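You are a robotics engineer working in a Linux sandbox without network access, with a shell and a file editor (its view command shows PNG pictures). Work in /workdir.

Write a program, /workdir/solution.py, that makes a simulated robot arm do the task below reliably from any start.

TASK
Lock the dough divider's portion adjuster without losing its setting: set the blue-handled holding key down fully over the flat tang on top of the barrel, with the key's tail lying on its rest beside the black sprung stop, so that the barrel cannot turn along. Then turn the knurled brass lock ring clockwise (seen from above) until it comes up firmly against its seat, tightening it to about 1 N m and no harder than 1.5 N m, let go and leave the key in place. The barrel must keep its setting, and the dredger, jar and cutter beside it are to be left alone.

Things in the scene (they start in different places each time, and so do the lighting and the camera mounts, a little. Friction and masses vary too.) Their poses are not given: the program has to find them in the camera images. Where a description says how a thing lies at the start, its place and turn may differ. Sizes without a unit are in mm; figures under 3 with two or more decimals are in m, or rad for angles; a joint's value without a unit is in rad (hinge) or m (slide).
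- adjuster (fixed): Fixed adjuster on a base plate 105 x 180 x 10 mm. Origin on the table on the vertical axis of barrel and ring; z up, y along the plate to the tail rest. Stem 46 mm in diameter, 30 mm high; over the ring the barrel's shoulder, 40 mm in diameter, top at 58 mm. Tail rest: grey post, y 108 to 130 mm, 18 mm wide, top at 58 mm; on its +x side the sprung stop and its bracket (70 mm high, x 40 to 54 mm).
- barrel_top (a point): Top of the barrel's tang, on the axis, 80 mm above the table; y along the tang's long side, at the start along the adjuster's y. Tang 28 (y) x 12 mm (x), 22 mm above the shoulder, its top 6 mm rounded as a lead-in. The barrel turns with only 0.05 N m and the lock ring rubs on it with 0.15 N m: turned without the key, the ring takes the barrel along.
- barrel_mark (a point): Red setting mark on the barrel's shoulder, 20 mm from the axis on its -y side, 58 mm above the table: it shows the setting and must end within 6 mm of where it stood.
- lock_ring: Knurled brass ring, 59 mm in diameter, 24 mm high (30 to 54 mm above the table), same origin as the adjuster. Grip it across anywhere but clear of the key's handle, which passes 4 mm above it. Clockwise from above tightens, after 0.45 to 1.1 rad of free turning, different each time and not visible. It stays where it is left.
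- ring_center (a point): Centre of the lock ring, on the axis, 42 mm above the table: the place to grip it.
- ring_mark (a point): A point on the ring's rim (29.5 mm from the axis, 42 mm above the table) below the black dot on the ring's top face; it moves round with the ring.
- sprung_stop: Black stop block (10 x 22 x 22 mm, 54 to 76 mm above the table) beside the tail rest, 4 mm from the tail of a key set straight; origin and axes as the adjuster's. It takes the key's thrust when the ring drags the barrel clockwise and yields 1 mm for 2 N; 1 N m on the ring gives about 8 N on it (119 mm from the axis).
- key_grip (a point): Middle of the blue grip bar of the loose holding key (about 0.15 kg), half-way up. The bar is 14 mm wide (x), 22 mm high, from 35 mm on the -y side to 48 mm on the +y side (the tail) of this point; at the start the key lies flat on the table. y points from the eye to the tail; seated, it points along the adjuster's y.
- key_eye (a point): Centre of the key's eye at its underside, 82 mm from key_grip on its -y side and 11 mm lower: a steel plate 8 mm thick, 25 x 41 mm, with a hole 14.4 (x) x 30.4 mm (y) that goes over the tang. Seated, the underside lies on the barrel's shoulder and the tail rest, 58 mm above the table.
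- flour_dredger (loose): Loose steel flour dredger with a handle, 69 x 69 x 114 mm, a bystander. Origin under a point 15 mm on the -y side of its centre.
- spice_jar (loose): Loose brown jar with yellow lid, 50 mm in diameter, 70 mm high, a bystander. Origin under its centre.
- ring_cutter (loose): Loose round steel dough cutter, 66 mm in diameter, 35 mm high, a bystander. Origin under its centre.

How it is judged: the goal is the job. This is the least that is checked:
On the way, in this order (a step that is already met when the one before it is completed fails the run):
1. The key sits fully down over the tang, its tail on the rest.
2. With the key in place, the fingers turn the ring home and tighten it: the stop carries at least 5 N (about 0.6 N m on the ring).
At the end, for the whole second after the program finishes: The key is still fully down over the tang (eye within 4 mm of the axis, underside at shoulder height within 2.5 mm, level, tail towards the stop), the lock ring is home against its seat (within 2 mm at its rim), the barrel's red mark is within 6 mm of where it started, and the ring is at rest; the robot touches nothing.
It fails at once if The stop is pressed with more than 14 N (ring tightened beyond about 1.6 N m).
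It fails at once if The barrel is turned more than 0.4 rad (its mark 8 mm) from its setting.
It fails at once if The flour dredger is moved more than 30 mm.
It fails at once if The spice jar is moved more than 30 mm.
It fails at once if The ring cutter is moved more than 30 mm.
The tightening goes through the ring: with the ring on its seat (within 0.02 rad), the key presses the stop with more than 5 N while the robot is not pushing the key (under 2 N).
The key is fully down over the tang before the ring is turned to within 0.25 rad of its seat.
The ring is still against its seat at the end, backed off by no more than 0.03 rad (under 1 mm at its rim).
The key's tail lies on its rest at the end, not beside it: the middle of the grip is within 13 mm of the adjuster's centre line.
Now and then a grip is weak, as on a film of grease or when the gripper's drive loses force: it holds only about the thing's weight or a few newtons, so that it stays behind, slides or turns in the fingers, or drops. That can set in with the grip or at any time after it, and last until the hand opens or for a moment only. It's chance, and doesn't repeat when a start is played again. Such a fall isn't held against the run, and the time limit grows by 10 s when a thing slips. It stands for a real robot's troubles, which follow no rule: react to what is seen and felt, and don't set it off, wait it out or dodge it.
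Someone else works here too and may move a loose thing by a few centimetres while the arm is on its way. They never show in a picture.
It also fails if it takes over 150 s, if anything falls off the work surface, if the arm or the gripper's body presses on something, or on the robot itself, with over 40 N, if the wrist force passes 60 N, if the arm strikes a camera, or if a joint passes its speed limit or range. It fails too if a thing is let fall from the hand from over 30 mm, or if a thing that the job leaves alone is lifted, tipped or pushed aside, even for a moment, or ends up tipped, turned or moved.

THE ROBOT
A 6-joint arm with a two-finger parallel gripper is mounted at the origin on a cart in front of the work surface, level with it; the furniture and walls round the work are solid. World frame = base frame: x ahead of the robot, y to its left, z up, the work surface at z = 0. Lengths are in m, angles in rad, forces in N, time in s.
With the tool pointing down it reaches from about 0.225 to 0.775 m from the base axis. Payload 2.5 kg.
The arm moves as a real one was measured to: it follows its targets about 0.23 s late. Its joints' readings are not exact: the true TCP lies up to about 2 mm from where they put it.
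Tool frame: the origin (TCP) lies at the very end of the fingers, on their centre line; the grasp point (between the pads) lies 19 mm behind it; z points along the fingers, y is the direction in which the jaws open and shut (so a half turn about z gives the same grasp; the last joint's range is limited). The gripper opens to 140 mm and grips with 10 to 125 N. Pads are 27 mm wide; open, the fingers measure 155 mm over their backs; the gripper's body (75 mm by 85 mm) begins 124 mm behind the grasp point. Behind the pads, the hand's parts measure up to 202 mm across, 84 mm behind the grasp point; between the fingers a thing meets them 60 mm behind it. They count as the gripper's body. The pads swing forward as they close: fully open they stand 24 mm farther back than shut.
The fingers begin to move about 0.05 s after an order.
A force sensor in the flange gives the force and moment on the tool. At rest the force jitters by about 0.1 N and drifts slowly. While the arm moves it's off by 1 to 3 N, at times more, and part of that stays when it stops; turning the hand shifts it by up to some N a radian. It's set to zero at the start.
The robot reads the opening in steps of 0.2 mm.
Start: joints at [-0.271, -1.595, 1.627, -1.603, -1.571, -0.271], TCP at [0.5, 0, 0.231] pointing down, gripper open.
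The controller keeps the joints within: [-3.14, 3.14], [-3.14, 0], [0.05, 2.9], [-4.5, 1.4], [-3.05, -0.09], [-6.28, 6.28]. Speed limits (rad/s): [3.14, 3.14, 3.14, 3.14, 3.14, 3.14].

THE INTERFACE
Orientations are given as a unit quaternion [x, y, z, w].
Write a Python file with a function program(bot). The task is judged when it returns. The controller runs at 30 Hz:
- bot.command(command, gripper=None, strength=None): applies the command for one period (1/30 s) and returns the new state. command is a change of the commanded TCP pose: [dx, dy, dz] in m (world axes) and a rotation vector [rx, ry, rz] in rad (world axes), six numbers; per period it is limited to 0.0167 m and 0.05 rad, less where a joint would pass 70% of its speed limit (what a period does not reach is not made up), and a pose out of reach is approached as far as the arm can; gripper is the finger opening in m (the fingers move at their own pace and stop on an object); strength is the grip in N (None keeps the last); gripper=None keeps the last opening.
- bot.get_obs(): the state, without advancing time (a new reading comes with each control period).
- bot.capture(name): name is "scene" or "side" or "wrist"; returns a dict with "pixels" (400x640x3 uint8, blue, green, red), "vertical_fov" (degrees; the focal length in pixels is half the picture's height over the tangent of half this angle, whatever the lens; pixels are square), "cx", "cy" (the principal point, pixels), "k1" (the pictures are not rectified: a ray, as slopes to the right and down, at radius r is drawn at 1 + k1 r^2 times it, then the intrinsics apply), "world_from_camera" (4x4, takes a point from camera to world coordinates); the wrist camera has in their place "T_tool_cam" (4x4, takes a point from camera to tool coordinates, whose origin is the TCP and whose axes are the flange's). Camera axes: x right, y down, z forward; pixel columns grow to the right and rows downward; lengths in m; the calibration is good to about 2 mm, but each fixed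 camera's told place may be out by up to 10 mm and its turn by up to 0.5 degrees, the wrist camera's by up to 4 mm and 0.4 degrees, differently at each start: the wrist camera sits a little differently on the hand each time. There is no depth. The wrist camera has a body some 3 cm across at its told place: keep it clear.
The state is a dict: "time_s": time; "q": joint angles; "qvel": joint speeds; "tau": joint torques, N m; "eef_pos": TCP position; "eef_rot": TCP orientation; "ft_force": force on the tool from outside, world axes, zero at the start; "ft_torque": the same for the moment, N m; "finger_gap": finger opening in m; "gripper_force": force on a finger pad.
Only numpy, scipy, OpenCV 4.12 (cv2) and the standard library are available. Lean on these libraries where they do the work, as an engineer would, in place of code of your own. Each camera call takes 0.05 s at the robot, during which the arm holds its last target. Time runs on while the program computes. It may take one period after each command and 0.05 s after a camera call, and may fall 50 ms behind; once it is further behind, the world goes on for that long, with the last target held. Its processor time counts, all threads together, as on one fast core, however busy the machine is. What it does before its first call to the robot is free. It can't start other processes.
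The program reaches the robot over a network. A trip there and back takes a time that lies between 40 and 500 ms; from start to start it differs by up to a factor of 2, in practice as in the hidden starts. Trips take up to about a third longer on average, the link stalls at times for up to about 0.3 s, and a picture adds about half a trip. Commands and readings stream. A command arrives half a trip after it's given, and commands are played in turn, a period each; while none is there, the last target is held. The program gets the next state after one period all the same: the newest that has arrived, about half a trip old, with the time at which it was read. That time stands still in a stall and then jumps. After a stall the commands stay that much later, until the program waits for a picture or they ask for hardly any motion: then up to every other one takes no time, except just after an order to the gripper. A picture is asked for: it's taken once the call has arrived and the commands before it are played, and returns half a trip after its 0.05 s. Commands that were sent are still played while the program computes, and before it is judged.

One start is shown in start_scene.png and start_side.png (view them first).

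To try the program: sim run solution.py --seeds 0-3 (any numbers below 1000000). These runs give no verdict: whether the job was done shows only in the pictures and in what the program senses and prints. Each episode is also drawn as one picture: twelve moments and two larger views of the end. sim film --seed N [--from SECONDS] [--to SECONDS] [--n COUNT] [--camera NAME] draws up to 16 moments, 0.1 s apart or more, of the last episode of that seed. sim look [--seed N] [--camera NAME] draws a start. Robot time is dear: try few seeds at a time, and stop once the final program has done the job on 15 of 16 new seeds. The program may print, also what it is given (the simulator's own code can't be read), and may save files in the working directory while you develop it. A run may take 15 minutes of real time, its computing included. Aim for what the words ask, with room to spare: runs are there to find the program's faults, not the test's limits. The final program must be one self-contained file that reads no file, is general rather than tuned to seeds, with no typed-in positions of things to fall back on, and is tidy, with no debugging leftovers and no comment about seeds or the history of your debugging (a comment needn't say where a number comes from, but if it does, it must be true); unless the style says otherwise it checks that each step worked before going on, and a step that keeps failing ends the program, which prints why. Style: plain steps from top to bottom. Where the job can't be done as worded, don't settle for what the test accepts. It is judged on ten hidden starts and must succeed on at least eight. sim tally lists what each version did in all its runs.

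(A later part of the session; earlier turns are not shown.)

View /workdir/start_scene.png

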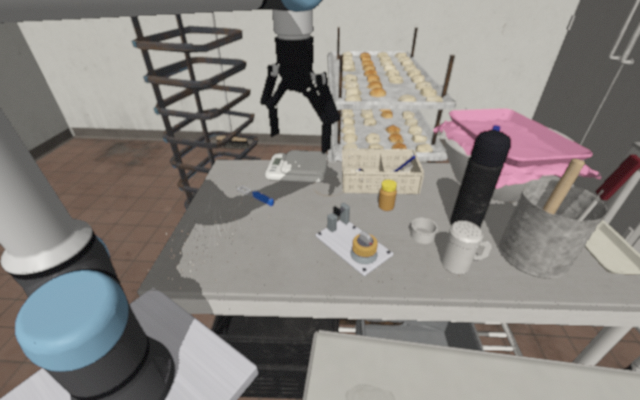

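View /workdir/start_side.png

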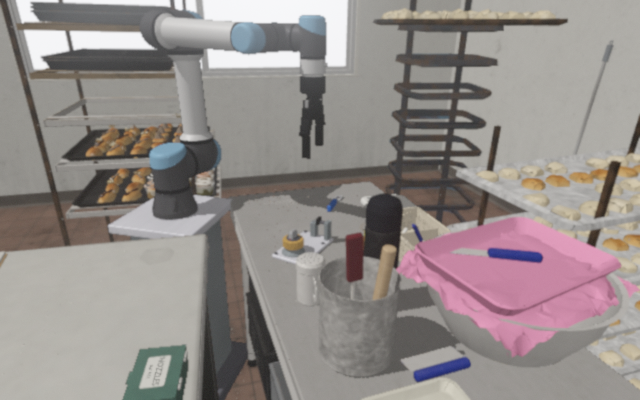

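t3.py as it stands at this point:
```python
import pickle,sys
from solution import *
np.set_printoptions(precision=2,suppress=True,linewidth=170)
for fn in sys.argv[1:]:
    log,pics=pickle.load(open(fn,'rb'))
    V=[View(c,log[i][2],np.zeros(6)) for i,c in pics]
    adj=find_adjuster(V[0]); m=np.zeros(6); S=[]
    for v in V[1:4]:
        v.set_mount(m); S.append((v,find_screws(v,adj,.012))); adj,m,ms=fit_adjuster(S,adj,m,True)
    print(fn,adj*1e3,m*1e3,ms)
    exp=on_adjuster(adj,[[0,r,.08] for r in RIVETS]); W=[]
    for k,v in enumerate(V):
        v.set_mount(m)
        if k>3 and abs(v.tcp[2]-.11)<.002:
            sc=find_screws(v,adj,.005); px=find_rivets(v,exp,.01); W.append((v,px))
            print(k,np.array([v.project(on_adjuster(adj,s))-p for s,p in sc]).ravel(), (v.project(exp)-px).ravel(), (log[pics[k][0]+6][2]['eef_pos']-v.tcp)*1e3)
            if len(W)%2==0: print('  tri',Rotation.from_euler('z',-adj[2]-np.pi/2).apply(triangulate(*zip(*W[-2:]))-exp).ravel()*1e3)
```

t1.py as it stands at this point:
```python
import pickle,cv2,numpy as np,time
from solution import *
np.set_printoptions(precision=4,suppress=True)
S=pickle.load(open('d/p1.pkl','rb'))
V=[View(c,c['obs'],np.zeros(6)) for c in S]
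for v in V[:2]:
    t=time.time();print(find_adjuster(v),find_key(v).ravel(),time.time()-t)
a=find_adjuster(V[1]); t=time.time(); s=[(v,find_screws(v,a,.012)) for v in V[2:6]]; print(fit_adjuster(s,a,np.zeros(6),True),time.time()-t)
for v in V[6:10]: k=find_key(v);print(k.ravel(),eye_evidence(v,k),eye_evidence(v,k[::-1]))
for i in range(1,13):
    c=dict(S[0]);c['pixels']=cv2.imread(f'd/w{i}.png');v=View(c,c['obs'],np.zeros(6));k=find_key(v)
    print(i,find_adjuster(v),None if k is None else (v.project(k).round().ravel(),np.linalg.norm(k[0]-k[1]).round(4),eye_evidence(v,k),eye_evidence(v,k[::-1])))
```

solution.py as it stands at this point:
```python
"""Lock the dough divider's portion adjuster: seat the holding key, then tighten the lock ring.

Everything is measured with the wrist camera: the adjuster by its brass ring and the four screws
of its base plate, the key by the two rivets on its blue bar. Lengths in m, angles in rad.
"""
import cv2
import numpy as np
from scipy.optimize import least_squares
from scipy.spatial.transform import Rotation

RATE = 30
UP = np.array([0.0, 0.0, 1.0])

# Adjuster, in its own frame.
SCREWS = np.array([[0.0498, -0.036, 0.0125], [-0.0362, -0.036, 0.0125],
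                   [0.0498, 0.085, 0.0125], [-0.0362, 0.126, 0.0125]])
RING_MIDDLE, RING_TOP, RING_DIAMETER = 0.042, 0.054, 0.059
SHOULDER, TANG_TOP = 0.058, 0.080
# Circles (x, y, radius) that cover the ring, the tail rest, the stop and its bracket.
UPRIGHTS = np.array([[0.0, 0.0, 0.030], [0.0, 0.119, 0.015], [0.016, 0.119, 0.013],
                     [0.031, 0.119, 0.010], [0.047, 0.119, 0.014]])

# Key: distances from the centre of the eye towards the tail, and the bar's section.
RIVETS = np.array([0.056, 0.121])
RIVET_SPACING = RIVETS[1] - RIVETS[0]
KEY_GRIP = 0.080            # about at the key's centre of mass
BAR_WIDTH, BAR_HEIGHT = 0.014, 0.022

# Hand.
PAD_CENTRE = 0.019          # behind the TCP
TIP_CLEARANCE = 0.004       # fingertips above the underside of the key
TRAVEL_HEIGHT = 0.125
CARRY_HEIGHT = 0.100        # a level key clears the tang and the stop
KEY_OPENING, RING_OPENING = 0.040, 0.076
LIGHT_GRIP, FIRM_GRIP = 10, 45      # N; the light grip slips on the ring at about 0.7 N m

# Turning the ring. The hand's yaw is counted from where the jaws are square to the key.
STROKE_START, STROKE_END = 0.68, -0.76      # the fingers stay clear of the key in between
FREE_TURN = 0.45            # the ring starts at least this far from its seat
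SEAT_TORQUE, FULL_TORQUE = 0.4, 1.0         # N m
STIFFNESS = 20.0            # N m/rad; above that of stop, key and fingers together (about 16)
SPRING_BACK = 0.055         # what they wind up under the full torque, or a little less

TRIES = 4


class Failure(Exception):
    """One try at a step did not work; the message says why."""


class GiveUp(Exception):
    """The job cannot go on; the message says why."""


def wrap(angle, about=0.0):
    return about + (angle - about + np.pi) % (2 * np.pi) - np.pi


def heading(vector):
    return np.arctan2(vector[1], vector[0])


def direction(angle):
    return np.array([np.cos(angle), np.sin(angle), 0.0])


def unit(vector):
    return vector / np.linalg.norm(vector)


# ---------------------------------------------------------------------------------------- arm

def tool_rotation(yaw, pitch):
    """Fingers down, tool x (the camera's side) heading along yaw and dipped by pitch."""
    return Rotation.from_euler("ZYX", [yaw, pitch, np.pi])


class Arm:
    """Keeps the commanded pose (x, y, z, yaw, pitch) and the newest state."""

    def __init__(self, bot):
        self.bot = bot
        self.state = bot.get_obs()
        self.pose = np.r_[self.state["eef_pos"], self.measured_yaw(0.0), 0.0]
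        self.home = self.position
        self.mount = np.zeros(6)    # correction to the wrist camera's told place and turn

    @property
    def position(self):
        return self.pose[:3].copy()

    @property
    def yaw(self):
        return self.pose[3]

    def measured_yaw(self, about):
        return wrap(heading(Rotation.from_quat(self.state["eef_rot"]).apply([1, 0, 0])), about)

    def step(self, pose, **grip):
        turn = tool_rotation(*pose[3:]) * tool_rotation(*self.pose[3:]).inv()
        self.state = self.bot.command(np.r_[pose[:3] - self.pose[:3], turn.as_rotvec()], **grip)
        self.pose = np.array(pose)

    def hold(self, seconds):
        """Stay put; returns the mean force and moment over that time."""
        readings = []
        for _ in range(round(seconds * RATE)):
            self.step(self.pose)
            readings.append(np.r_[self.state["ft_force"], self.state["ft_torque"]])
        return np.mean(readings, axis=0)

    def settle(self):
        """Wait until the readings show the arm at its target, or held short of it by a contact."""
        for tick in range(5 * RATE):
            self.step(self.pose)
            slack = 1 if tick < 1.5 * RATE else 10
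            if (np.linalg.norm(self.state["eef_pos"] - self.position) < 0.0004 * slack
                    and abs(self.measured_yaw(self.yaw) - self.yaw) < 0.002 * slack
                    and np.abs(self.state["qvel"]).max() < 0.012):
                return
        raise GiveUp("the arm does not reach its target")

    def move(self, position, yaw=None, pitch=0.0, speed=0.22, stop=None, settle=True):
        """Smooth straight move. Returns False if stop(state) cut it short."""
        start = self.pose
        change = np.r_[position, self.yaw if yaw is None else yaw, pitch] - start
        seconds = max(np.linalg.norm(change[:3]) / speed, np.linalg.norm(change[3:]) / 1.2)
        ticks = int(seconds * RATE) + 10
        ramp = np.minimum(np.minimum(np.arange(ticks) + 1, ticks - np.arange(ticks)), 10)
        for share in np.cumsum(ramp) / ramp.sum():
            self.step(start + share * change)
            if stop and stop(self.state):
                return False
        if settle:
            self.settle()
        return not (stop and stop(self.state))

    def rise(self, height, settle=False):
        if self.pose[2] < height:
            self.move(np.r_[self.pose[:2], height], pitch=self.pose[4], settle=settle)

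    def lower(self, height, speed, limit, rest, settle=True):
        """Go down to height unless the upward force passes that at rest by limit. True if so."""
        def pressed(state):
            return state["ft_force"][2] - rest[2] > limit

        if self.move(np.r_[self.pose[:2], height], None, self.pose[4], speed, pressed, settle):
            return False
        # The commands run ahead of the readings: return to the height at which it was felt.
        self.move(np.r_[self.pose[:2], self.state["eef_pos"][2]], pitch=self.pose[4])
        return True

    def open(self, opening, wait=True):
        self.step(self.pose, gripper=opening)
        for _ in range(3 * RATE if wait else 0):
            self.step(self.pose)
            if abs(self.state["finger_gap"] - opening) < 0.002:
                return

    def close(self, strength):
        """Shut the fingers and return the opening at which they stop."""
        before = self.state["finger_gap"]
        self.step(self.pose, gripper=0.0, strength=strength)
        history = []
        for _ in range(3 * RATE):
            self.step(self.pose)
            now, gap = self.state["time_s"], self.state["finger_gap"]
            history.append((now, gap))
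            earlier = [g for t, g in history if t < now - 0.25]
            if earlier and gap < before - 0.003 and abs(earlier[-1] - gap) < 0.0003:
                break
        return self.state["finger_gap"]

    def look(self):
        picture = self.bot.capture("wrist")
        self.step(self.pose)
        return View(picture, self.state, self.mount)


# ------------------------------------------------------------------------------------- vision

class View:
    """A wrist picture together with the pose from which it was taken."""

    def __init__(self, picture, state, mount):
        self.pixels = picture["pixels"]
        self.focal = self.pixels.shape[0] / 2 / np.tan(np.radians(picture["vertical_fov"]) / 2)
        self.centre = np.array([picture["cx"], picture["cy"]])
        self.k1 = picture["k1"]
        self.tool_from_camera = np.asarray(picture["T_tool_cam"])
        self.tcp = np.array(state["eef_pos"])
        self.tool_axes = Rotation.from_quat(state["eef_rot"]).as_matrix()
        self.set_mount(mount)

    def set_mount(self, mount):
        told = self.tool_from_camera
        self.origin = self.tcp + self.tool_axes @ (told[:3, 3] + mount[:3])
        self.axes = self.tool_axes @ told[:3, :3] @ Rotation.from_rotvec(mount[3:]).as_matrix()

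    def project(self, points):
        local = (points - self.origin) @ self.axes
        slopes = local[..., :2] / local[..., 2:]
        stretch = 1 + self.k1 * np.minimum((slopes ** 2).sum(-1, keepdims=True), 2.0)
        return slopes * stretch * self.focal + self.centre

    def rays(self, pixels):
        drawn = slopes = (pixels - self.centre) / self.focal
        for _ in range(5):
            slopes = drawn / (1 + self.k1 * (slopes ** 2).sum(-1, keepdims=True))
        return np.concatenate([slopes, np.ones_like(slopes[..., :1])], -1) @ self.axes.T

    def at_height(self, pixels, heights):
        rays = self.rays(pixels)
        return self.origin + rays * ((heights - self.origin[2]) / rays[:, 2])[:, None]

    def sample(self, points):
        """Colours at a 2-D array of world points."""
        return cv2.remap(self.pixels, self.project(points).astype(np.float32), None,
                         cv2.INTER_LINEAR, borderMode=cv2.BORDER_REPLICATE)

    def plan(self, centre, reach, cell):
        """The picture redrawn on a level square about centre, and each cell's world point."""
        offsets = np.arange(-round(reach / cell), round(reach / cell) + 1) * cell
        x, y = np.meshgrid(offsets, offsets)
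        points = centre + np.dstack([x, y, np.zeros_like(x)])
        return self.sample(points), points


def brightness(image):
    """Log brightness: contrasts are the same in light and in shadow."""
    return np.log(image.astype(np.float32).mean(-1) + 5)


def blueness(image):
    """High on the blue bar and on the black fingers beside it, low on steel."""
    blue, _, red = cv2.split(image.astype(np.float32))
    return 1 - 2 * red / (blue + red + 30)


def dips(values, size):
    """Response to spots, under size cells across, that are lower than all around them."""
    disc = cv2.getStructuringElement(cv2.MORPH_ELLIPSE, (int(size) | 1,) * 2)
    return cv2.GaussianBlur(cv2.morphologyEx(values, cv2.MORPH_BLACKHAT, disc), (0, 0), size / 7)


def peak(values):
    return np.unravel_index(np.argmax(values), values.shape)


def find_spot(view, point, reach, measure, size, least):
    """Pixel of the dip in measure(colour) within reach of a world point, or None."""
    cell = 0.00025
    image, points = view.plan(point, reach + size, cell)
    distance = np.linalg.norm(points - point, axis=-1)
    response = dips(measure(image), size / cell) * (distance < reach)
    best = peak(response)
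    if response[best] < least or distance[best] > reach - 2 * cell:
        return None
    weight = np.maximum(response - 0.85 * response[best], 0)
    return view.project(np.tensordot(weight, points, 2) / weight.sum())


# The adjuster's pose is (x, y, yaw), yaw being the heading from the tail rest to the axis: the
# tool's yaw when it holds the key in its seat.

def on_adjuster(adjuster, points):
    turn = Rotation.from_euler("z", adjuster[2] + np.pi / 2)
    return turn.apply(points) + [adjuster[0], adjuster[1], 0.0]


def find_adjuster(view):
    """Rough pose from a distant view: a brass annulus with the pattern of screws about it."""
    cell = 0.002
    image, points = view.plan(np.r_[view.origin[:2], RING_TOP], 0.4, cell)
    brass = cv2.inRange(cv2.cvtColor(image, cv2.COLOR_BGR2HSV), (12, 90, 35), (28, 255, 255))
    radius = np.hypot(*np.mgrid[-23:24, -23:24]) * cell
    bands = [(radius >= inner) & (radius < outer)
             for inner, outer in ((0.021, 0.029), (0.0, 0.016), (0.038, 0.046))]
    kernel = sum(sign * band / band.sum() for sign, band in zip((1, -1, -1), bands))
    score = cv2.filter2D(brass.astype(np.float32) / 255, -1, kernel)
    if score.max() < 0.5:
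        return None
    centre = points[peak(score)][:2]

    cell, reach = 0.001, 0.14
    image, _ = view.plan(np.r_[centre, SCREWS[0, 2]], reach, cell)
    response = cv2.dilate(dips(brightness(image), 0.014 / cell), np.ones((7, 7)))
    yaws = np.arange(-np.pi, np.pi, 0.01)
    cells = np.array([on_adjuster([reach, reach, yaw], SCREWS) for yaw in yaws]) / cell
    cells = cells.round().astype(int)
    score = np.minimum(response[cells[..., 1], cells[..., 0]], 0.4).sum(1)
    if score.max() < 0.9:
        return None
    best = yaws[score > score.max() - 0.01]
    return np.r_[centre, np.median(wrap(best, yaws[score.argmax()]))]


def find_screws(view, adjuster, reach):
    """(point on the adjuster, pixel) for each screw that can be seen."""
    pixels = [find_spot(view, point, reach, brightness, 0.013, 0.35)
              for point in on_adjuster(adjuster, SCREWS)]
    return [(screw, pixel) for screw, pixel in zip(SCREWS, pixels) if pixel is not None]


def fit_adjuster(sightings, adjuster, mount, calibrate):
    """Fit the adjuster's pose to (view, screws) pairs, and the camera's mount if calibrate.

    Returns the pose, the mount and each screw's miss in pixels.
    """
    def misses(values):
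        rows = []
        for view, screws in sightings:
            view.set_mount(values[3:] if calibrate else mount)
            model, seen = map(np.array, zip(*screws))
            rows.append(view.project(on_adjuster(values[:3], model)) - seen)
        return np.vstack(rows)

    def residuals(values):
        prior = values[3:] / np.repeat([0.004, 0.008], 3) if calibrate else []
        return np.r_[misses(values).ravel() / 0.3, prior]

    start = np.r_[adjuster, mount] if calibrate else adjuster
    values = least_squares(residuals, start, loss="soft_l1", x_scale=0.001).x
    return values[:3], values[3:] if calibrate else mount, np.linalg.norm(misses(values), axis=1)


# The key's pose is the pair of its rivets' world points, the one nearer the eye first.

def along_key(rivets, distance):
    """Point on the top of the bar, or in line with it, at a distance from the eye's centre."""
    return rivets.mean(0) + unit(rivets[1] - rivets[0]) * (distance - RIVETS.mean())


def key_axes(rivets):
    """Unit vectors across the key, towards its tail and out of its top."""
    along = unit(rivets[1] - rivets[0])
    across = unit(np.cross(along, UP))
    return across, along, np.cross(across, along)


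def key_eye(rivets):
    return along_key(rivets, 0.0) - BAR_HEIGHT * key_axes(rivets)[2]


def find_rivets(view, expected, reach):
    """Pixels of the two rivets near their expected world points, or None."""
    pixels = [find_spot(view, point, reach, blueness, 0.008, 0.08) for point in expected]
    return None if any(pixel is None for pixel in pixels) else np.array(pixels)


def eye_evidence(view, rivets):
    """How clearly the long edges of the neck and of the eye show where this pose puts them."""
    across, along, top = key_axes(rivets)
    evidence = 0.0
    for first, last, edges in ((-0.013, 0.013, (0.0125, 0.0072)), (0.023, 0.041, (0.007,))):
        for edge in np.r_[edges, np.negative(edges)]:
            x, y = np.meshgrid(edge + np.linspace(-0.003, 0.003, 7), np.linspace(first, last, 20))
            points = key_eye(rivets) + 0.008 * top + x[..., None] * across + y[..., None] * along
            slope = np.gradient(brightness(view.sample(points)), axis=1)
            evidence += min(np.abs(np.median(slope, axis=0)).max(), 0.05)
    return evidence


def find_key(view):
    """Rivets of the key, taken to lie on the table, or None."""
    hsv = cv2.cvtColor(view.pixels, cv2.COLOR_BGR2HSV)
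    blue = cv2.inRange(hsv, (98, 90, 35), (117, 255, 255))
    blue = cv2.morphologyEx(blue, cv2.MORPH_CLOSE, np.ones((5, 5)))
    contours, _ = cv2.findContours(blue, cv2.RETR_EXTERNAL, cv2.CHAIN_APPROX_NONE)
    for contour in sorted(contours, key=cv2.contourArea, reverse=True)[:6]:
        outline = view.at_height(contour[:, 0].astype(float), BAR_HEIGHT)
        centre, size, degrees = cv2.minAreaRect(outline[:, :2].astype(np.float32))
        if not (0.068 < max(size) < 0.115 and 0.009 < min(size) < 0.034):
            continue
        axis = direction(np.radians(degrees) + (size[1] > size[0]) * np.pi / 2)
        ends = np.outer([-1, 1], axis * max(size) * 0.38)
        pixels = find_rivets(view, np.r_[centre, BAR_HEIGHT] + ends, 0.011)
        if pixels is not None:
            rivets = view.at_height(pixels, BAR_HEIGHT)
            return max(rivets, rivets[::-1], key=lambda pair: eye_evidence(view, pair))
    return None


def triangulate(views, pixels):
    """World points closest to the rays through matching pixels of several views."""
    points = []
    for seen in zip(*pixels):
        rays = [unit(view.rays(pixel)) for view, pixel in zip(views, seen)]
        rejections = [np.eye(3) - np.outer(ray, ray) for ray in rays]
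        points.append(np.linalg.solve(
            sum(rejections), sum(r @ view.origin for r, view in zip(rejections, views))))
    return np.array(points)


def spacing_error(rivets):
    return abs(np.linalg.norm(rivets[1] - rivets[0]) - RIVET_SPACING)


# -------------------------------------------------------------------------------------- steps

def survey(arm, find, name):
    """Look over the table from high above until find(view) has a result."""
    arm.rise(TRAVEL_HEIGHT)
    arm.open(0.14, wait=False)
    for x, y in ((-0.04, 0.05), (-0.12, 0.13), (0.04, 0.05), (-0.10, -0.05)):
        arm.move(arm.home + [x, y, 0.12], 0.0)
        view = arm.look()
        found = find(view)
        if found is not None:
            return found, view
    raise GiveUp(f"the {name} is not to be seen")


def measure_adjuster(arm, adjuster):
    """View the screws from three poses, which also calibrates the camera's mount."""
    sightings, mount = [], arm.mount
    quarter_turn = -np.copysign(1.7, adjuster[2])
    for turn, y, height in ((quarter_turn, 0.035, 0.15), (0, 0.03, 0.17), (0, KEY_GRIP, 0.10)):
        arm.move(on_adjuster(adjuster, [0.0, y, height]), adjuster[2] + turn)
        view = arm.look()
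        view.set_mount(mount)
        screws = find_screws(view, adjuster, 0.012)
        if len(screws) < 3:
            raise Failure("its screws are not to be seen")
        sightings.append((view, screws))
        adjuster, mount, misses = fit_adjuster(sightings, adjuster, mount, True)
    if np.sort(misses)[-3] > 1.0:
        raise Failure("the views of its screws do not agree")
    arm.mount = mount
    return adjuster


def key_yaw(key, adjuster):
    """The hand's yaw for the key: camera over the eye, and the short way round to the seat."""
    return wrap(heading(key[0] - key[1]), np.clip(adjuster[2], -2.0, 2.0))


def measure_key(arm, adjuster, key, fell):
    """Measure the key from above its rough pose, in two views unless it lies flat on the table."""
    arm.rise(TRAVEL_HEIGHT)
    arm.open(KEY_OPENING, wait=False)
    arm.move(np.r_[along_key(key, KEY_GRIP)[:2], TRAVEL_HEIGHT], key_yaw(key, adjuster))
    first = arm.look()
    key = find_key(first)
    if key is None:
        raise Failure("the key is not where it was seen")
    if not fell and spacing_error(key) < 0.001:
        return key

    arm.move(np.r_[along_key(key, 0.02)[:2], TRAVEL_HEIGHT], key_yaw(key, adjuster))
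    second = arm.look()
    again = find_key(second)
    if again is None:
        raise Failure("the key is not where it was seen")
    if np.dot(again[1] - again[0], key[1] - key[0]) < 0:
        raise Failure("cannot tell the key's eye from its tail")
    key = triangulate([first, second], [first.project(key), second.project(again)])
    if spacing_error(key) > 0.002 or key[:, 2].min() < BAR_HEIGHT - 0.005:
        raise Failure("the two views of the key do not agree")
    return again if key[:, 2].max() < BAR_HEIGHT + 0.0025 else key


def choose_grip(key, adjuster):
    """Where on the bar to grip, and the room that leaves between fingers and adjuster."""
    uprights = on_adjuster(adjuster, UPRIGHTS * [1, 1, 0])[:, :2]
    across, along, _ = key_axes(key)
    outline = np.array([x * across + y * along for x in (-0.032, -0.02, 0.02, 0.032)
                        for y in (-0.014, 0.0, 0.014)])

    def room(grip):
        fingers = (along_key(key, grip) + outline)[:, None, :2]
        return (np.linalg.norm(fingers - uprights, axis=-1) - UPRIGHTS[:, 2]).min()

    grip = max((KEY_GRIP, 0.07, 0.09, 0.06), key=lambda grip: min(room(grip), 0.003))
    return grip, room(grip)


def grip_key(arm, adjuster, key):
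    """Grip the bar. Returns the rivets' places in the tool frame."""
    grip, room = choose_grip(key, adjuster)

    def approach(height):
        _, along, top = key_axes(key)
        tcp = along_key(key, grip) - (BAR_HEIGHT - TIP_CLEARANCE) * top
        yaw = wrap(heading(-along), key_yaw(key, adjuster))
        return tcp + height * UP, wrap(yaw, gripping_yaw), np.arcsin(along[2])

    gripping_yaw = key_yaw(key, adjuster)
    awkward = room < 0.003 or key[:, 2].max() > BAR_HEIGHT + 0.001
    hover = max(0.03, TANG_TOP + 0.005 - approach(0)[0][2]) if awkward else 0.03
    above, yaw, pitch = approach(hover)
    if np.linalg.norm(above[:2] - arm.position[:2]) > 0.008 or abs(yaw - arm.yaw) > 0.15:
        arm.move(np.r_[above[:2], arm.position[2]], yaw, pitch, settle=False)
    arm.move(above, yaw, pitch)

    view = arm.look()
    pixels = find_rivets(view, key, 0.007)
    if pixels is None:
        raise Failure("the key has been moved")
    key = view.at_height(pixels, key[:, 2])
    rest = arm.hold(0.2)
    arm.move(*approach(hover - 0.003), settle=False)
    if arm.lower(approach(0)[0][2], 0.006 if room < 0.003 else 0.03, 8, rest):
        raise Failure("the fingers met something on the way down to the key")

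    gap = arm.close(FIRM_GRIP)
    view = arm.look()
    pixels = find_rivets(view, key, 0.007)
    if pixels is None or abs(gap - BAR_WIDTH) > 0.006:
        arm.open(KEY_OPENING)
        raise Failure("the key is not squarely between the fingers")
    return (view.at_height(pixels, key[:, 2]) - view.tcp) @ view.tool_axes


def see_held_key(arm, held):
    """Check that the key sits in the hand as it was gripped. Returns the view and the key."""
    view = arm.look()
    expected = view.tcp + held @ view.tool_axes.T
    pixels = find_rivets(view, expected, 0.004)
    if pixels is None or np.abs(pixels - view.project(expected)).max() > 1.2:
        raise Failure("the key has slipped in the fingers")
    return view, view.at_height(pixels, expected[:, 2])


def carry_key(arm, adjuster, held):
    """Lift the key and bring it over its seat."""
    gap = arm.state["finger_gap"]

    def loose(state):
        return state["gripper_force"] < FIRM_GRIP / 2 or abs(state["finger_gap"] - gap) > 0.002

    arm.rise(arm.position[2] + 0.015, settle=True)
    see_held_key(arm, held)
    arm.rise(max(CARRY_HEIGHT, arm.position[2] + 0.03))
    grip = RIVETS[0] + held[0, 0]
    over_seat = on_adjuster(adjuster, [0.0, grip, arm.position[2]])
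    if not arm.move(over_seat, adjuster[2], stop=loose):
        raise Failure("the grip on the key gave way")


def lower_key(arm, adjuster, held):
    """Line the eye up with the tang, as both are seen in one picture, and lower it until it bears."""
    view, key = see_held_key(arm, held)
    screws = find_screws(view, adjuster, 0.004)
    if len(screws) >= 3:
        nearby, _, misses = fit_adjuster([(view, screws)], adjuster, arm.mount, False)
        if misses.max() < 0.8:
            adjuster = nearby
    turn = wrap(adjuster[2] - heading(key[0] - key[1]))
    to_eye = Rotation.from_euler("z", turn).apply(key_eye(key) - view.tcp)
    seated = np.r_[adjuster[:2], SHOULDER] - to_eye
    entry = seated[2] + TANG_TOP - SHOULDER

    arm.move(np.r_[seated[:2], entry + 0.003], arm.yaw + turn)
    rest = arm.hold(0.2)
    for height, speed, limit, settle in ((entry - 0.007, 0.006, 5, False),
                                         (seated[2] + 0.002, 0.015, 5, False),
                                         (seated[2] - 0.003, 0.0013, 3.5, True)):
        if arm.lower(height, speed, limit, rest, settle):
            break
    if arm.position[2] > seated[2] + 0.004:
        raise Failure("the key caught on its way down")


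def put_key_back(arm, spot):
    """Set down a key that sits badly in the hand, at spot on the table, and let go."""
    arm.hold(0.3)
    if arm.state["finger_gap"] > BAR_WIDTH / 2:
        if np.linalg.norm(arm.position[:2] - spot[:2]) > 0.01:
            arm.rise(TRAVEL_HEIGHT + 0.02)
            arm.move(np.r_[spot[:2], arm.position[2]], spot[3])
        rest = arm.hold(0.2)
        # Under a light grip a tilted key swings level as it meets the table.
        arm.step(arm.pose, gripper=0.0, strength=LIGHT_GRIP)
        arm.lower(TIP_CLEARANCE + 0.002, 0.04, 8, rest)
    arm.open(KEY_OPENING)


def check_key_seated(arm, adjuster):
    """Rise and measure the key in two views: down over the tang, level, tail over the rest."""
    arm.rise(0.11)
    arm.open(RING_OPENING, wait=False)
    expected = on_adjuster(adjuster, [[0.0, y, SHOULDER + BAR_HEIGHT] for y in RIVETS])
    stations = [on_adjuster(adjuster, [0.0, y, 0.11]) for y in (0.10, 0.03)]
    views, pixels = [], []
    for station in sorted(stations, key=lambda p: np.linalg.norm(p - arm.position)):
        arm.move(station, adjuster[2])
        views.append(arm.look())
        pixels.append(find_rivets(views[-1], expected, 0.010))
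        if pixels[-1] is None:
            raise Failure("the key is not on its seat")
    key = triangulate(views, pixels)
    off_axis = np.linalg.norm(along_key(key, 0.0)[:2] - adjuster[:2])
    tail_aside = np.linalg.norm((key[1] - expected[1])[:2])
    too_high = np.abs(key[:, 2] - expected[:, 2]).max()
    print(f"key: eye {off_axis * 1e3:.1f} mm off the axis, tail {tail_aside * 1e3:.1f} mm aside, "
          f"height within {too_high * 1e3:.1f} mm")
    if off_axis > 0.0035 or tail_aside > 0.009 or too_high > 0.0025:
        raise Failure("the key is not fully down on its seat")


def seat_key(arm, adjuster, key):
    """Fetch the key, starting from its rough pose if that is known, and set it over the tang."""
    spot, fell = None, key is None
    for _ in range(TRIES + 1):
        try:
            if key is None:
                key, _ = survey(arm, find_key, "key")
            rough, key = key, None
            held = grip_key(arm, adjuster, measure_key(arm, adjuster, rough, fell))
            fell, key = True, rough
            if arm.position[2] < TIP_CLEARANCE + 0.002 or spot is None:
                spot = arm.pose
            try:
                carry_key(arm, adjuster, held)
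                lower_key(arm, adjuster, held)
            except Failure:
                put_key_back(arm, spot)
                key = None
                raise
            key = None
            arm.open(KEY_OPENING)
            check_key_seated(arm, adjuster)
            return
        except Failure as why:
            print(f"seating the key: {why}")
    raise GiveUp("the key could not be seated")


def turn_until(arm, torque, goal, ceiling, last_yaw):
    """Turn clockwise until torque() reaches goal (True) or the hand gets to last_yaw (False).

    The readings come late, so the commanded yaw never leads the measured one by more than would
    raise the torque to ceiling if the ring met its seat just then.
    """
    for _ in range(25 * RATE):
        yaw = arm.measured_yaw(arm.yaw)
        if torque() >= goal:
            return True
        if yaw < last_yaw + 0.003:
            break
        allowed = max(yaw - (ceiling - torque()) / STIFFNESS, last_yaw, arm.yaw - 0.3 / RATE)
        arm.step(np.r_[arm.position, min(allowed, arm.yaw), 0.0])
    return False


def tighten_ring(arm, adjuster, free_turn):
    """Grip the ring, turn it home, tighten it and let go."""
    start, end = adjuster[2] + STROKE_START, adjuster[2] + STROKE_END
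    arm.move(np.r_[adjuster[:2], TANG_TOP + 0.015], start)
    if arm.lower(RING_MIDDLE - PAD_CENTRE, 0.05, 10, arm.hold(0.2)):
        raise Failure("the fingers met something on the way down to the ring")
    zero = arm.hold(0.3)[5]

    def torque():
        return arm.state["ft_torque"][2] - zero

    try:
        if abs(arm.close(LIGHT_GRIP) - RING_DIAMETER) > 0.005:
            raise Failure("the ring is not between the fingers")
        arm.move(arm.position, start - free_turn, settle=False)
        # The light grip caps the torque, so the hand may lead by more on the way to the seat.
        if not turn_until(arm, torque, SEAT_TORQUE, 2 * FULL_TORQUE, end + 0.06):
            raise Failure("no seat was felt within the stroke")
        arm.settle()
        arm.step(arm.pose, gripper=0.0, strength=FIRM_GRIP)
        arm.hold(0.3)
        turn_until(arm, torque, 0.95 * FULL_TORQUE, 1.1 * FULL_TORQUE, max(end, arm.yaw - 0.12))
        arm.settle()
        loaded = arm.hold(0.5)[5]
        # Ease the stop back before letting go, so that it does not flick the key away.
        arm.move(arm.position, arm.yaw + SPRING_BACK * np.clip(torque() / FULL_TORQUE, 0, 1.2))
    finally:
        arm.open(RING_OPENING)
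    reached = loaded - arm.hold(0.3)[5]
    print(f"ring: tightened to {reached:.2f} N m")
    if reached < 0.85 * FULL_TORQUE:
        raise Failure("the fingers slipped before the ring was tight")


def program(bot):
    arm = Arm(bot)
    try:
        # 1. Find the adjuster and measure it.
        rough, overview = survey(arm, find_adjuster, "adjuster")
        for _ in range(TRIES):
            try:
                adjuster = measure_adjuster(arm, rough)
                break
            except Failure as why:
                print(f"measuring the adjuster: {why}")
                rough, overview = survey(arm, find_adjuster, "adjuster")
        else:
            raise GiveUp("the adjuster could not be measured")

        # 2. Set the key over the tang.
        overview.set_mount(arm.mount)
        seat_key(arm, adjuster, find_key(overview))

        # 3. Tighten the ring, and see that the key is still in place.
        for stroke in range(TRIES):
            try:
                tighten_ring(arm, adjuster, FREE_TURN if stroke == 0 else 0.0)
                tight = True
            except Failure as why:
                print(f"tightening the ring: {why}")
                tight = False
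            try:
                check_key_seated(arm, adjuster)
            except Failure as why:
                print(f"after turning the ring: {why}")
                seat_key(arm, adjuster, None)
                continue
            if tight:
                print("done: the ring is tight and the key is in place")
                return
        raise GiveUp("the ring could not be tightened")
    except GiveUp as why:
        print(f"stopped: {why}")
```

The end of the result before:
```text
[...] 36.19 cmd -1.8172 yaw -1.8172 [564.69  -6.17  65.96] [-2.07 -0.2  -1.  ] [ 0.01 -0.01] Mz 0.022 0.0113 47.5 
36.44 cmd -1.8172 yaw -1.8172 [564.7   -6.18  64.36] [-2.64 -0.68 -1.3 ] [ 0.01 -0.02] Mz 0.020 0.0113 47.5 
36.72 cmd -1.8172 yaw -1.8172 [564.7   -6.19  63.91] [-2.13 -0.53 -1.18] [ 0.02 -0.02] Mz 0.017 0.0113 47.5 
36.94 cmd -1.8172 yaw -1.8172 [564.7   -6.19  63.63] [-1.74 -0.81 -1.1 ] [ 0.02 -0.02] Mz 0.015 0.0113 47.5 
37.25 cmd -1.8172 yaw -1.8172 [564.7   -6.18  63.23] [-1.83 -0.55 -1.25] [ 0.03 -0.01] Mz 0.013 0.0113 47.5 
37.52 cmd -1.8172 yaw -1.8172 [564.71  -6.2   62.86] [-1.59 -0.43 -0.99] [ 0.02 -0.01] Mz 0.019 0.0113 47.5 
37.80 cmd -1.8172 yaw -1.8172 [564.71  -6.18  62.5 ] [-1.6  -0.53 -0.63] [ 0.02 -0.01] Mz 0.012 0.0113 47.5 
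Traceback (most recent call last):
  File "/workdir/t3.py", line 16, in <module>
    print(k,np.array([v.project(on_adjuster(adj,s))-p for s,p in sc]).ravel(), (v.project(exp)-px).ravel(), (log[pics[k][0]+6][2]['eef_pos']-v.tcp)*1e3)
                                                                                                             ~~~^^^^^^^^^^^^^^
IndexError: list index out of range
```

```bash
cd /workdir; sed -i 's/, (log\[pics\[k\]\[0\]+6\].*$/)/' t3.py; python3 t3.py d/r_060*.pkl; python3 - <<'E'
import pickle,cv2,numpy as np
log,pics=pickle.load(open('d/r_060059_770.pkl','rb'))
z=lambda i,x,y:cv2.resize(pics[i][1]['pixels'][y:y+200,x:x+150],None,fx=4,fy=4,interpolation=cv2.INTER_CUBIC)
cv2.imwrite('m.png',np.hstack([z(1,250,100),z(2,240,100),z(3,240,55)]))
E
```

View /workdir/m.png

```text
d/r_060048_516.pkl [  536.71  -203.74 -1515.41] [-0.31 -0.14 -0.33  1.64  0.69  1.09] [0.23 0.09 0.09 0.07 0.03 0.01 0.07 0.16 0.17 0.1  0.35 0.2 ]
9 [ 0.37  0.27  0.25 -0.66  0.44  0.19  0.02  0.02] [0.58 0.62 0.6  0.3 ]
10 [-0.37  0.19 -0.18 -0.53 -0.04 -0.09 -0.27 -0.05] [ 0.05  0.37  0.01 -0.  ]
  tri [ 0.23 -0.57  0.65  0.22 -0.63  1.03]
11 [-0.29 -0.18 -0.16 -0.64 -0.05 -0.21 -0.31 -0.2 ] [1.5  0.41 3.74 0.05]
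12 [ 0.37  0.29  0.24 -0.63  0.43  0.21  0.    0.07] [2.08 0.78 4.42 0.45]
  tri [ 1.45 -0.72  0.97  3.52 -0.87  1.34]
d/r_060053_139.pkl [  498.    -138.57 -1814.52] [-1.3   0.85 -4.1   1.64 -3.11  2.72] [0.43 0.1  0.09 0.1  0.1  0.11 0.09 0.01 0.15 0.19 0.06 0.13]
9 [ 0.31  0.02  0.09 -0.02  0.25 -0.02  0.21  0.1 ] [ 0.62  0.09  0.69 -0.26]
10 [-0.28 -0.08 -0.23 -0.6  -0.36 -0.12 -0.29 -0.04] [ 0.01  0.1  -0.01  0.05]
  tri [ 0.26 -0.07 -0.03  0.33  0.58 -1.02]
11 [-0.31 -0.18 -0.19 -0.66 -0.35 -0.24 -0.32 -0.07] [1.2  0.17 3.5  0.14]
12 [ 0.31  0.03  0.1  -0.    0.26  0.02  0.22  0.09] [2.02 0.41 4.53 0.12]
  tri [ 1.33 -0.41  0.73  3.57 -0.12 -0.01]
d/r_060059_770.pkl [  545.74   -83.83 -1816.3 ] [ 3.57 -0.95 -1.9  -2.37 -1.85  4.5 ] [0.1  0.18 0.29 0.19 0.11 0.12 0.39 0.94 0.05 0.19 0.36 1.  ]
9 [-0.1  -0.01 -0.13  0.04  0.06 -0.21  0.08  0.65] [-0.4   0.13  2.38  0.39]
10 [ 0.69 -0.06  1.08  0.28  0.13 -0.35  0.17  2.01] [-0.31 -0.05  0.16 -0.28]
  tri [-0.31 -0.16  0.56  1.01 -1.37  2.71]
d/r_060124_98.pkl [  436.06   -61.22 -1697.3 ] [-2.77 -1.09 -2.51 -1.19 -1.23  1.96] [0.26 0.08 0.21 0.11 0.07 0.09 0.04 0.06 0.12 0.05 0.1  0.07]
15 [ 0.12 -0.03  0.15 -0.23 -0.05  0.2   0.04  0.12] [ 0.36 -0.01  0.33  0.04]
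16 [-0.18  0.01 -0.14 -0.09 -0.03 -0.01 -0.09 -0.23] [ 0.19 -0.03  0.17 -0.09]
  tri [ 0.23  0.    0.07  0.2  -0.2   0.49]
17 [-0.14 -0.13 -0.12 -0.15 -0.05 -0.05 -0.11 -0.23] [ 1.85 -0.06  3.96 -0.01]
18 [ 0.11 -0.02  0.14 -0.24 -0.06  0.23  0.04  0.17] [2.06 0.14 4.41 0.16]
  tri [ 1.62 -0.17  0.62  3.68 -0.34  0.58]
```

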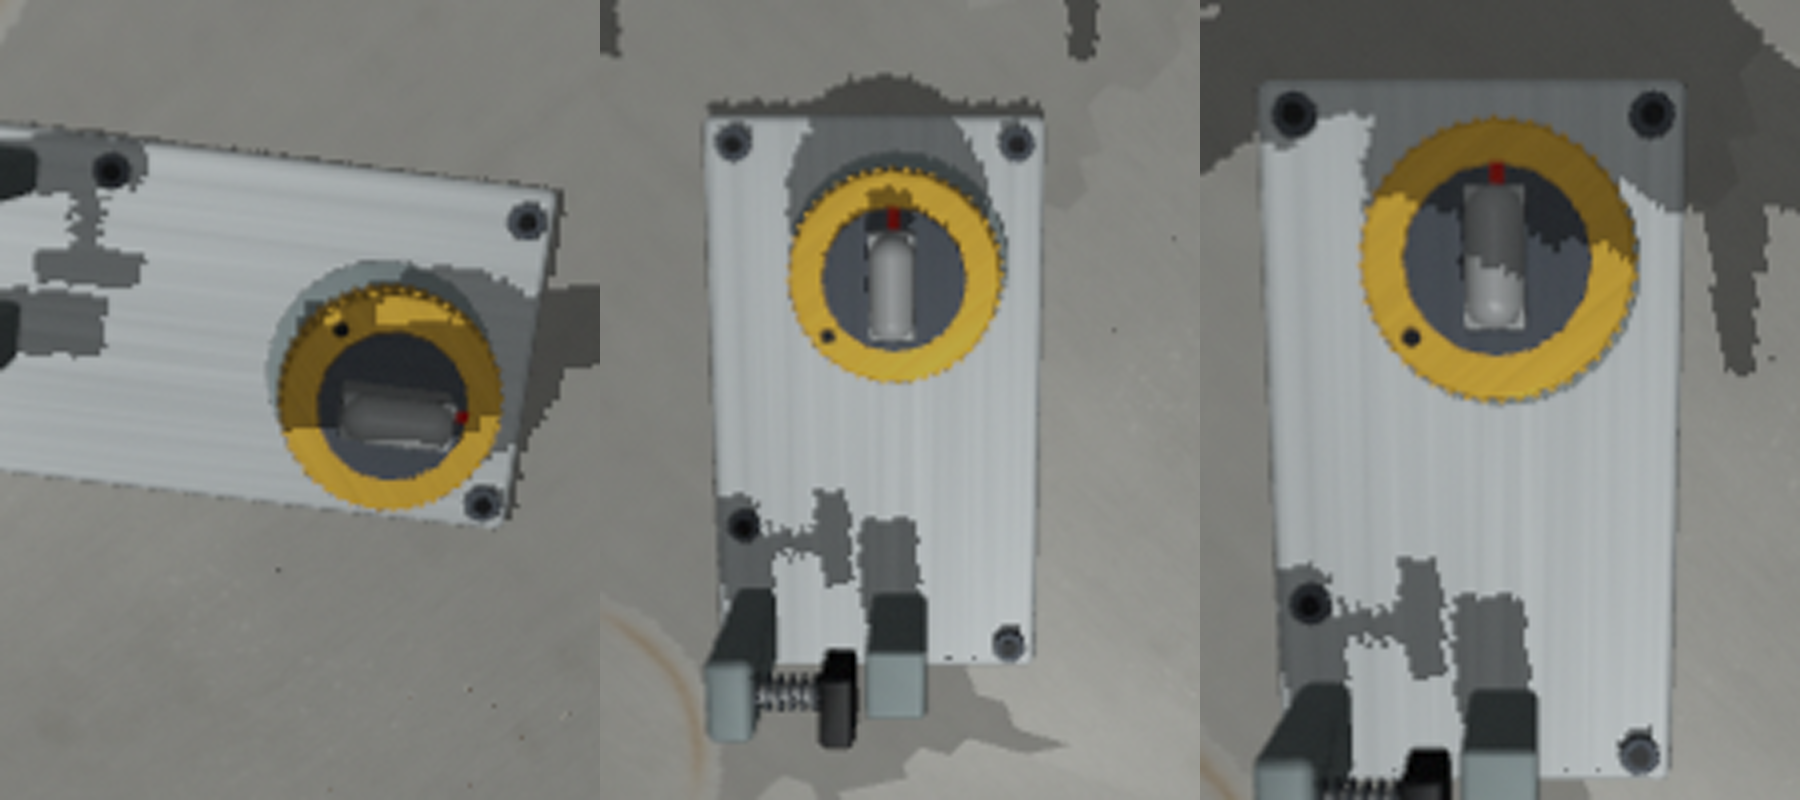

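```bash
cd /workdir; python3 - <<'E'
s=open('solution.py').read()
def rep(a,b):
    global s
    assert s.count(a)==1,a
    s=s.replace(a,b)
def cut(a,b,new):
    global s
    i=s.index(a); j=s.index(b,i); s=s[:i]+new+s[j:]
cut('def find_spot','# The adjuster\'s pose is','''def find_circle(view, point, reach, measure, radii, contrast):
    """Pixel of the round dip in measure(colour) within reach of a world point, or None.

    Each place scores by how much of the circles about it has an edge rising outwards. Edges
    stronger than contrast count alike, so that glare and shadows cannot pull the result.
    """
    cell = 0.0003
    half = round(max(radii) / cell) + 5
    image, points = view.plan(point, reach + half * cell, cell)
    values = cv2.GaussianBlur(measure(image), (0, 0), 1.0)
    slopes = np.array(np.gradient(values, cell / 0.001), dtype=np.float32)
    slopes /= np.sqrt((slopes ** 2).sum(0) + contrast ** 2)
    offsets = np.mgrid[-half:half + 1, -half:half + 1] * cell
    radius = np.hypot(*offsets)
    rings = sum(np.exp(-0.5 * ((radius - r) / 0.0004) ** 2) / r for r in radii)
    kernels = offsets / np.maximum(radius, cell) * rings / rings.sum()
    score = sum(cv2.filter2D(slope, -1, kernel) for slope, kernel in zip(slopes, kernels))
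    distance = np.linalg.norm(points - point, axis=-1)
    best = peak(score * (distance < reach))
    SC.append(score[best])
    if score[best] < 0.25 or distance[best] > reach - 2 * cell:
        return None
    near = np.linalg.norm(points - points[best], axis=-1) < 0.001
    weight = np.maximum(score - 0.9 * score[best], 0) * near
    return view.project(np.tensordot(weight, points, 2) / weight.sum())


''')
rep('find_spot(view, point, reach, brightness, 0.013, 0.35)','find_circle(view, point, reach, brightness, SCREW_RADII, 0.2)')
rep('find_spot(view, point, reach, blueness, 0.008, 0.08)','find_circle(view, point, reach, blueness, [RIVET_RADIUS], 0.12)')
rep('RING_MIDDLE, RING_TOP','SCREW_RADII = (0.0026, 0.005)       # socket and head\nRING_MIDDLE, RING_TOP')
rep('KEY_GRIP = 0.080','RIVET_RADIUS = 0.0029\nKEY_GRIP = 0.080')
rep('TRIES = 4','TRIES = 4\nSC=[]')
cut('def find_key','def triangulate','''def find_key(view):
    """Rivets of the key, or None. It is taken to lie level, at the height its size suggests."""
    hsv = cv2.cvtColor(view.pixels, cv2.COLOR_BGR2HSV)
    blue = cv2.inRange(hsv, (98, 90, 35), (117, 255, 255))
    blue = cv2.morphologyEx(blue, cv2.MORPH_CLOSE, np.ones((5, 5)))
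    contours, _ = cv2.findContours(blue, cv2.RETR_EXTERNAL, cv2.CHAIN_APPROX_NONE)
    for contour in sorted(contours, key=cv2.contourArea, reverse=True)[:6]:
        for height in (BAR_HEIGHT, SHOULDER + BAR_HEIGHT):
            outline = view.at_height(contour[:, 0].astype(float), height)
            centre, size, degrees = cv2.minAreaRect(outline[:, :2].astype(np.float32))
            if not (0.066 < max(size) < 0.098 and 0.008 < min(size) < 0.032):
                continue
            axis = direction(np.radians(degrees) + (size[1] > size[0]) * np.pi / 2)
            ends = np.outer([-1, 1], axis * max(size) * 0.38)
            pixels = find_rivets(view, np.r_[centre, height] + ends, 0.011)
            if pixels is None:
                continue
            rivets = view.at_height(pixels, BAR_HEIGHT)
            shrink = RIVET_SPACING / np.linalg.norm(rivets[1] - rivets[0])
            if shrink < 0.975:
                rivets = view.origin + (rivets - view.origin) * shrink
            return max(rivets, rivets[::-1], key=lambda pair: eye_evidence(view, pair))
    return None


''')
open('solution.py','w').write(s)
E
python3 t3.py d/r_060*.pkl; python3 t1.py | tail -17; cat > t4.py <<'E'
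import pickle,sys
from solution import *
np.set_printoptions(precision=2,suppress=True,linewidth=170)
for fn in sys.argv[1:]:
    log,pics=pickle.load(open(fn,'rb'))
    V=[View(c,log[i][2],np.zeros(6)) for i,c in pics]
    adj=find_adjuster(V[0]); m=np.zeros(6); S=[]; SC.clear()
    for v in V[1:4]:
        v.set_mount(m); S.append((v,find_screws(v,adj,.012))); adj,m,ms=fit_adjuster(S,adj,m,True)
    print(fn,np.array(SC))
    for i,v in enumerate(V):
        v.set_mount(m); SC.clear(); k=find_key(v)
        print('  ',i,round(v.tcp[2],3),np.array(SC),None if k is None else (k.ravel()*1e3,round(spacing_error(k)*1e3,2),round(float(eye_evidence(v,k)),2),round(float(eye_evidence(v,k[::-1])),2)))
E
python3 t4.py d/r_060059_770.pkl d/r_060124_98.pkl
```

```text
d/r_060048_516.pkl [  536.71  -203.71 -1516.44] [-0.76 -0.56 -0.53  2.75  1.71  2.16] [0.29 0.19 0.1  0.21 0.21 0.12 0.15 0.27 0.42 0.16 0.35 0.15]
9 [ 0.32  0.27  0.19 -0.32  0.43  0.11  0.06  0.04] [0.74 0.46 0.69 0.13]
10 [-0.34  0.15 -0.14 -0.61 -0.09  0.03 -0.22 -0.07] [ 0.21  0.18  0.13 -0.14]
  tri [ 0.36 -0.45  0.79  0.32 -0.46  0.97]
11 [-0.29 -0.16 -0.16 -0.66 -0.12 -0.1  -0.24 -0.17] [ 1.67  0.23  3.9  -0.08]
12 [ 0.33  0.3   0.18 -0.31  0.46  0.22  0.02  0.12] [2.28 0.6  4.51 0.29]
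  tri [ 1.6  -0.58  1.03  3.64 -0.71  1.28]
d/r_060053_139.pkl [  497.98  -138.52 -1814.51] [-1.37  0.37 -4.31  1.72 -1.66  2.83] [0.1  0.1  0.06 0.07 0.14 0.04 0.09 0.05 0.04 0.09 0.05 0.14]
9 [ 0.25 -0.08  0.2  -0.09  0.35  0.02  0.22  0.02] [ 0.83  0.08  0.81 -0.15]
10 [-0.33 -0.01 -0.3  -0.06 -0.36  0.02 -0.28  0.06] [ 0.19  0.03  0.12 -0.09]
  tri [ 0.42 -0.09  0.19  0.41  0.18 -0.13]
11 [-0.33 -0.08 -0.28 -0.12 -0.39 -0.11 -0.34 -0.02] [ 1.37  0.12  3.64 -0.01]
12 [ 0.25 -0.03  0.19 -0.09  0.36  0.09  0.23  0.03] [2.22 0.38 4.56 0.2 ]
  tri [ 1.48 -0.39  0.81  3.61 -0.45  0.77]
d/r_060059_770.pkl [  545.87   -83.65 -1814.89] [ 2.71 -0.96 -1.76 -0.23 -2.02  3.08] [0.08 0.07 0.19 0.09 0.14 0.02 0.13 0.09 0.03 0.11 0.15 0.27]
9 [-0.07 -0.16 -0.02 -0.05  0.05 -0.02  0.17  0.2 ] [-0.27  0.01  0.26 -0.04]
10 [-0.07  0.03  0.2  -0.02  0.02 -0.08 -0.21 -0.15] [-0.24 -0.04  0.23 -0.11]
  tri [-0.22 -0.02  0.15  0.21 -0.08  0.31]
d/r_060124_98.pkl [  436.12   -61.28 -1695.68] [-2.8  -1.19 -2.6  -1.08 -0.72  0.14] [0.12 0.06 0.03 0.13 0.04 0.02 0.02 0.03 0.14 0.1  0.01 0.04]
15 [ 0.06 -0.03  0.18 -0.12  0.08  0.15  0.17  0.11] [ 0.47 -0.08  0.39 -0.03]
16 [-0.17  0.06 -0.15  0.05 -0.12  0.04 -0.13 -0.13] [ 0.11 -0.11  0.07 -0.22]
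  tri [ 0.23  0.05  0.14  0.18 -0.21  0.73]
17 [-0.16 -0.07 -0.16 -0.06 -0.14  0.02 -0.15 -0.13] [ 1.77 -0.15  3.87 -0.13]
18 [ 0.04 -0.02  0.16 -0.11  0.08  0.16  0.15  0.13] [2.17 0.06 4.49 0.07]
  tri [ 1.63 -0.1   0.68  3.67 -0.32  0.74]
       0.087 , 0.0679, 0.0101, 0.0979, 0.0337, 0.0741, 0.0708, 0.0944])) 0.15530729293823242
[0.5375 0.3207 0.022  0.5452 0.2561 0.022 ] 0.3 0.024240255
[0.5378 0.3206 0.022  0.5455 0.2561 0.022 ] 0.3 0.03086853
[0.5379 0.3206 0.022  0.5457 0.2562 0.022 ] 0.3 0.07697785
[0.5326 0.3204 0.022  0.5399 0.2558 0.022 ] 0.3 0.18421069
1 [ 0.5532 -0.2021 -1.2816] (array([112., 173.,  72., 187.]), np.float64(0.0652), np.float32(0.2336104), np.float32(0.067531705))
2 [ 0.5432 -0.0841 -1.8166] (array([162., 166., 198., 140.]), np.float64(0.0646), np.float32(0.2916255), np.float32(0.019342303))
3 [ 0.5372 -0.2021 -1.5266] (array([131., 175., 169., 152.]), np.float64(0.0653), np.float32(0.26958847), np.float32(0.02099967))
4 [ 0.5012 -0.1361 -1.8066] (array([ 85., 175.,  43., 155.]), np.float64(0.0645), np.float32(0.26653433), np.float32(0.046272755))
5 [ 0.4412 -0.0621 -1.6916] None
6 [ 0.4432 -0.1781 -1.6266] (array([235., 150., 267., 185.]), np.float64(0.0652), np.float32(0.2958517), np.float32(0.02667141))
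7 [ 0.4652 -0.1321 -1.7066] (array([256., 220., 249., 262.]), np.float64(0.0654), np.float32(0.25982982), np.float32(0.011717796))
8 [ 0.4212 -0.1301 -1.3566] (array([197., 204., 158., 221.]), np.float64(0.0649), 0.3, np.float32(0.06999461))
9 [ 0.5552 -0.1001 -1.3916] (array([182., 215., 142., 228.]), np.float64(0.0649), 0.3, np.float32(0.060044814))
10 [ 0.5252 -0.1281 -1.7666] None
11 [ 0.5852 -0.2141 -1.8466] (array([152., 176., 196., 190.]), np.float64(0.0643), 0.3, np.float32(0.0113226175))
12 [ 0.4352 -0.0261 -1.7616] (array([100., 160.,  55., 154.]), np.float64(0.0656), 0.3, np.float32(0.009660721))
d/r_060059_770.pkl [0.81 0.77 0.85 0.65 0.76 0.77 0.84 0.55 0.86 0.84 0.86 0.58]
   0 0.351 [0.74 0.72] (array([523.96, 218.99,  22.  , 559.21, 164.54,  22.  ]), np.float64(0.14), 0.28, 0.02)
   1 0.15 [0.84 0.85] (array([523.5 , 219.23,  22.  , 558.87, 164.55,  22.  ]), np.float64(0.13), 0.3, 0.03)
   2 0.17 [0.34 0.4 ] (array([ 888.44, -162.24,   62.33,  844.79, -114.08,   62.33]), np.float64(0.0), 0.17, 0.01)
   3 0.1 [] None
   4 0.125 [0.91 0.91] (array([540.33, 209.83,  22.  , 575.68, 155.33,  22.  ]), np.float64(0.04), 0.3, 0.03)
   5 0.034 [0.92 0.92] (array([540.27, 209.54,  22.  , 575.62, 155.01,  22.  ]), np.float64(0.02), 0.29, 0.04)
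   6 0.004 [0.92 0.93] (array([540.51, 209.51,  22.  , 575.56, 154.79,  22.  ]), np.float64(0.01), 0.3, 0.14)
   7 0.019 [0.87 0.89] (array([540.16, 209.48,  36.72, 575.2 , 154.73,  36.72]), np.float64(0.0), 0.3, 0.19)
   8 0.1 [] None
   9 0.11 [0.9  0.88] (array([559.18, -29.28,  80.19, 575.32,  33.68,  80.19]), np.float64(0.0), 0.3, 0.02)
   10 0.11 [0.87 0.86] (array([559.16, -29.39,  80.4 , 575.27,  33.59,  80.4 ]), np.float64(0.0), 0.3, 0.16)
   11 0.351 [0.78 0.76] (array([559.42, -29.19,  79.98, 575.61,  33.77,  79.98]), np.float64(0.0), 0.3, 0.01)
   12 0.125 [0.9  0.87] (array([559.19, -29.33,  80.02, 575.35,  33.63,  80.02]), np.float64(0.0), 0.3, 0.1)
   13 0.351 [0.78 0.75] (array([559.41, -29.2 ,  79.96, 575.59,  33.75,  79.96]), np.float64(0.0), 0.3, 0.01)
   14 0.125 [0.89 0.87] (array([559.16, -29.33,  80.1 , 575.35,  33.63,  80.1 ]), np.float64(0.0), 0.3, 0.01)
   15 0.351 [0.78 0.75] (array([559.42, -29.19,  79.91, 575.6 ,  33.76,  79.91]), np.float64(0.0), 0.3, 0.01)
   16 0.125 [0.89 0.86] (array([559.25, -29.33,  79.91, 575.31,  33.65,  79.91]), np.float64(0.0), 0.3, 0.11)
   17 0.125 [0.88 0.87] (array([559.13, -29.34,  80.13, 575.26,  33.62,  80.13]), np.float64(0.0), 0.3, 0.16)
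   18 0.351 [0.78 0.76] (array([559.41, -29.2 ,  79.85, 575.59,  33.76,  79.85]), np.float64(0.0), 0.3, 0.01)
   19 0.125 [0.89 0.86] (array([559.17, -29.31,  80.11, 575.3 ,  33.66,  80.11]), np.float64(0.0), 0.3, 0.02)
d/r_060124_98.pkl [0.65 0.74 0.72 0.75 0.7  0.68 0.75 0.77 0.72 0.65 0.76 0.75]
   0 0.351 [0.8  0.83] (array([419.65, 287.33,  22.  , 366.93, 248.9 ,  22.  ]), np.float64(0.24), 0.25, 0.02)
   1 0.15 [0.88 0.89] (array([418.81, 287.44,  22.  , 366.08, 248.97,  22.  ]), np.float64(0.28), 0.27, 0.2)
   2 0.17 [] None
   3 0.1 [] None
   4 0.125 [0.9  0.87] (array([420.09, 286.5 ,  22.  , 367.7 , 247.98,  22.  ]), np.float64(0.03), 0.3, 0.12)
   5 0.034 [0.92 0.91] (array([420.28, 286.25,  22.  , 367.72, 247.88,  22.  ]), np.float64(0.08), 0.3, 0.17)
   6 0.004 [0.93 0.91] (array([420.44, 285.96,  22.  , 367.68, 247.85,  22.  ]), np.float64(0.09), 0.3, 0.17)
   7 0.019 [0.92 0.91] (array([420.39, 285.98,  22.  , 367.58, 247.86,  22.  ]), np.float64(0.13), 0.3, 0.19)
   8 0.351 [0.8  0.83] (array([418.16, 284.56,  22.  , 365.43, 246.1 ,  22.  ]), np.float64(0.26), 0.26, 0.02)
   9 0.125 [0.89 0.88] (array([419.01, 284.2 ,  22.  , 366.55, 245.89,  22.  ]), np.float64(0.04), 0.3, 0.12)
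   10 0.125 [0.9 0.9] (array([419.33, 283.9 ,  22.  , 366.63, 245.58,  22.  ]), np.float64(0.17), 0.3, 0.15)
   11 0.034 [0.92 0.91] (array([419.21, 283.92,  22.  , 366.58, 245.68,  22.  ]), np.float64(0.05), 0.3, 0.19)
   12 0.004 [0.93 0.91] (array([419.55, 283.8 ,  22.  , 366.78, 245.64,  22.  ]), np.float64(0.12), 0.3, 0.24)
   13 0.019 [0.87 0.87] (array([419.35, 283.73,  37.2 , 366.66, 245.68,  37.2 ]), np.float64(0.0), 0.3, 0.21)
   14 0.1 [0.69 0.74] (array([442.84,  -5.74, 118.15, 451.02,  58.74, 118.15]), np.float64(0.0), 0.3, 0.17)
   15 0.11 [0.89 0.92] (array([443.48,  -5.69,  79.89, 451.55,  58.81,  79.89]), np.float64(0.0), 0.3, 0.02)
   16 0.11 [0.91 0.91] (array([443.17,  -5.82,  80.53, 451.25,  58.68,  80.53]), np.float64(0.0), 0.3, 0.16)
   17 0.11 [0.9  0.91] (array([444.62,  -5.82,  80.12, 454.7 ,  58.4 ,  80.12]), np.float64(0.0), 0.3, 0.16)
   18 0.11 [0.9  0.91] (array([444.86,  -6.  ,  80.08, 455.01,  58.2 ,  80.08]), np.float64(0.0), 0.3, 0.02)
```

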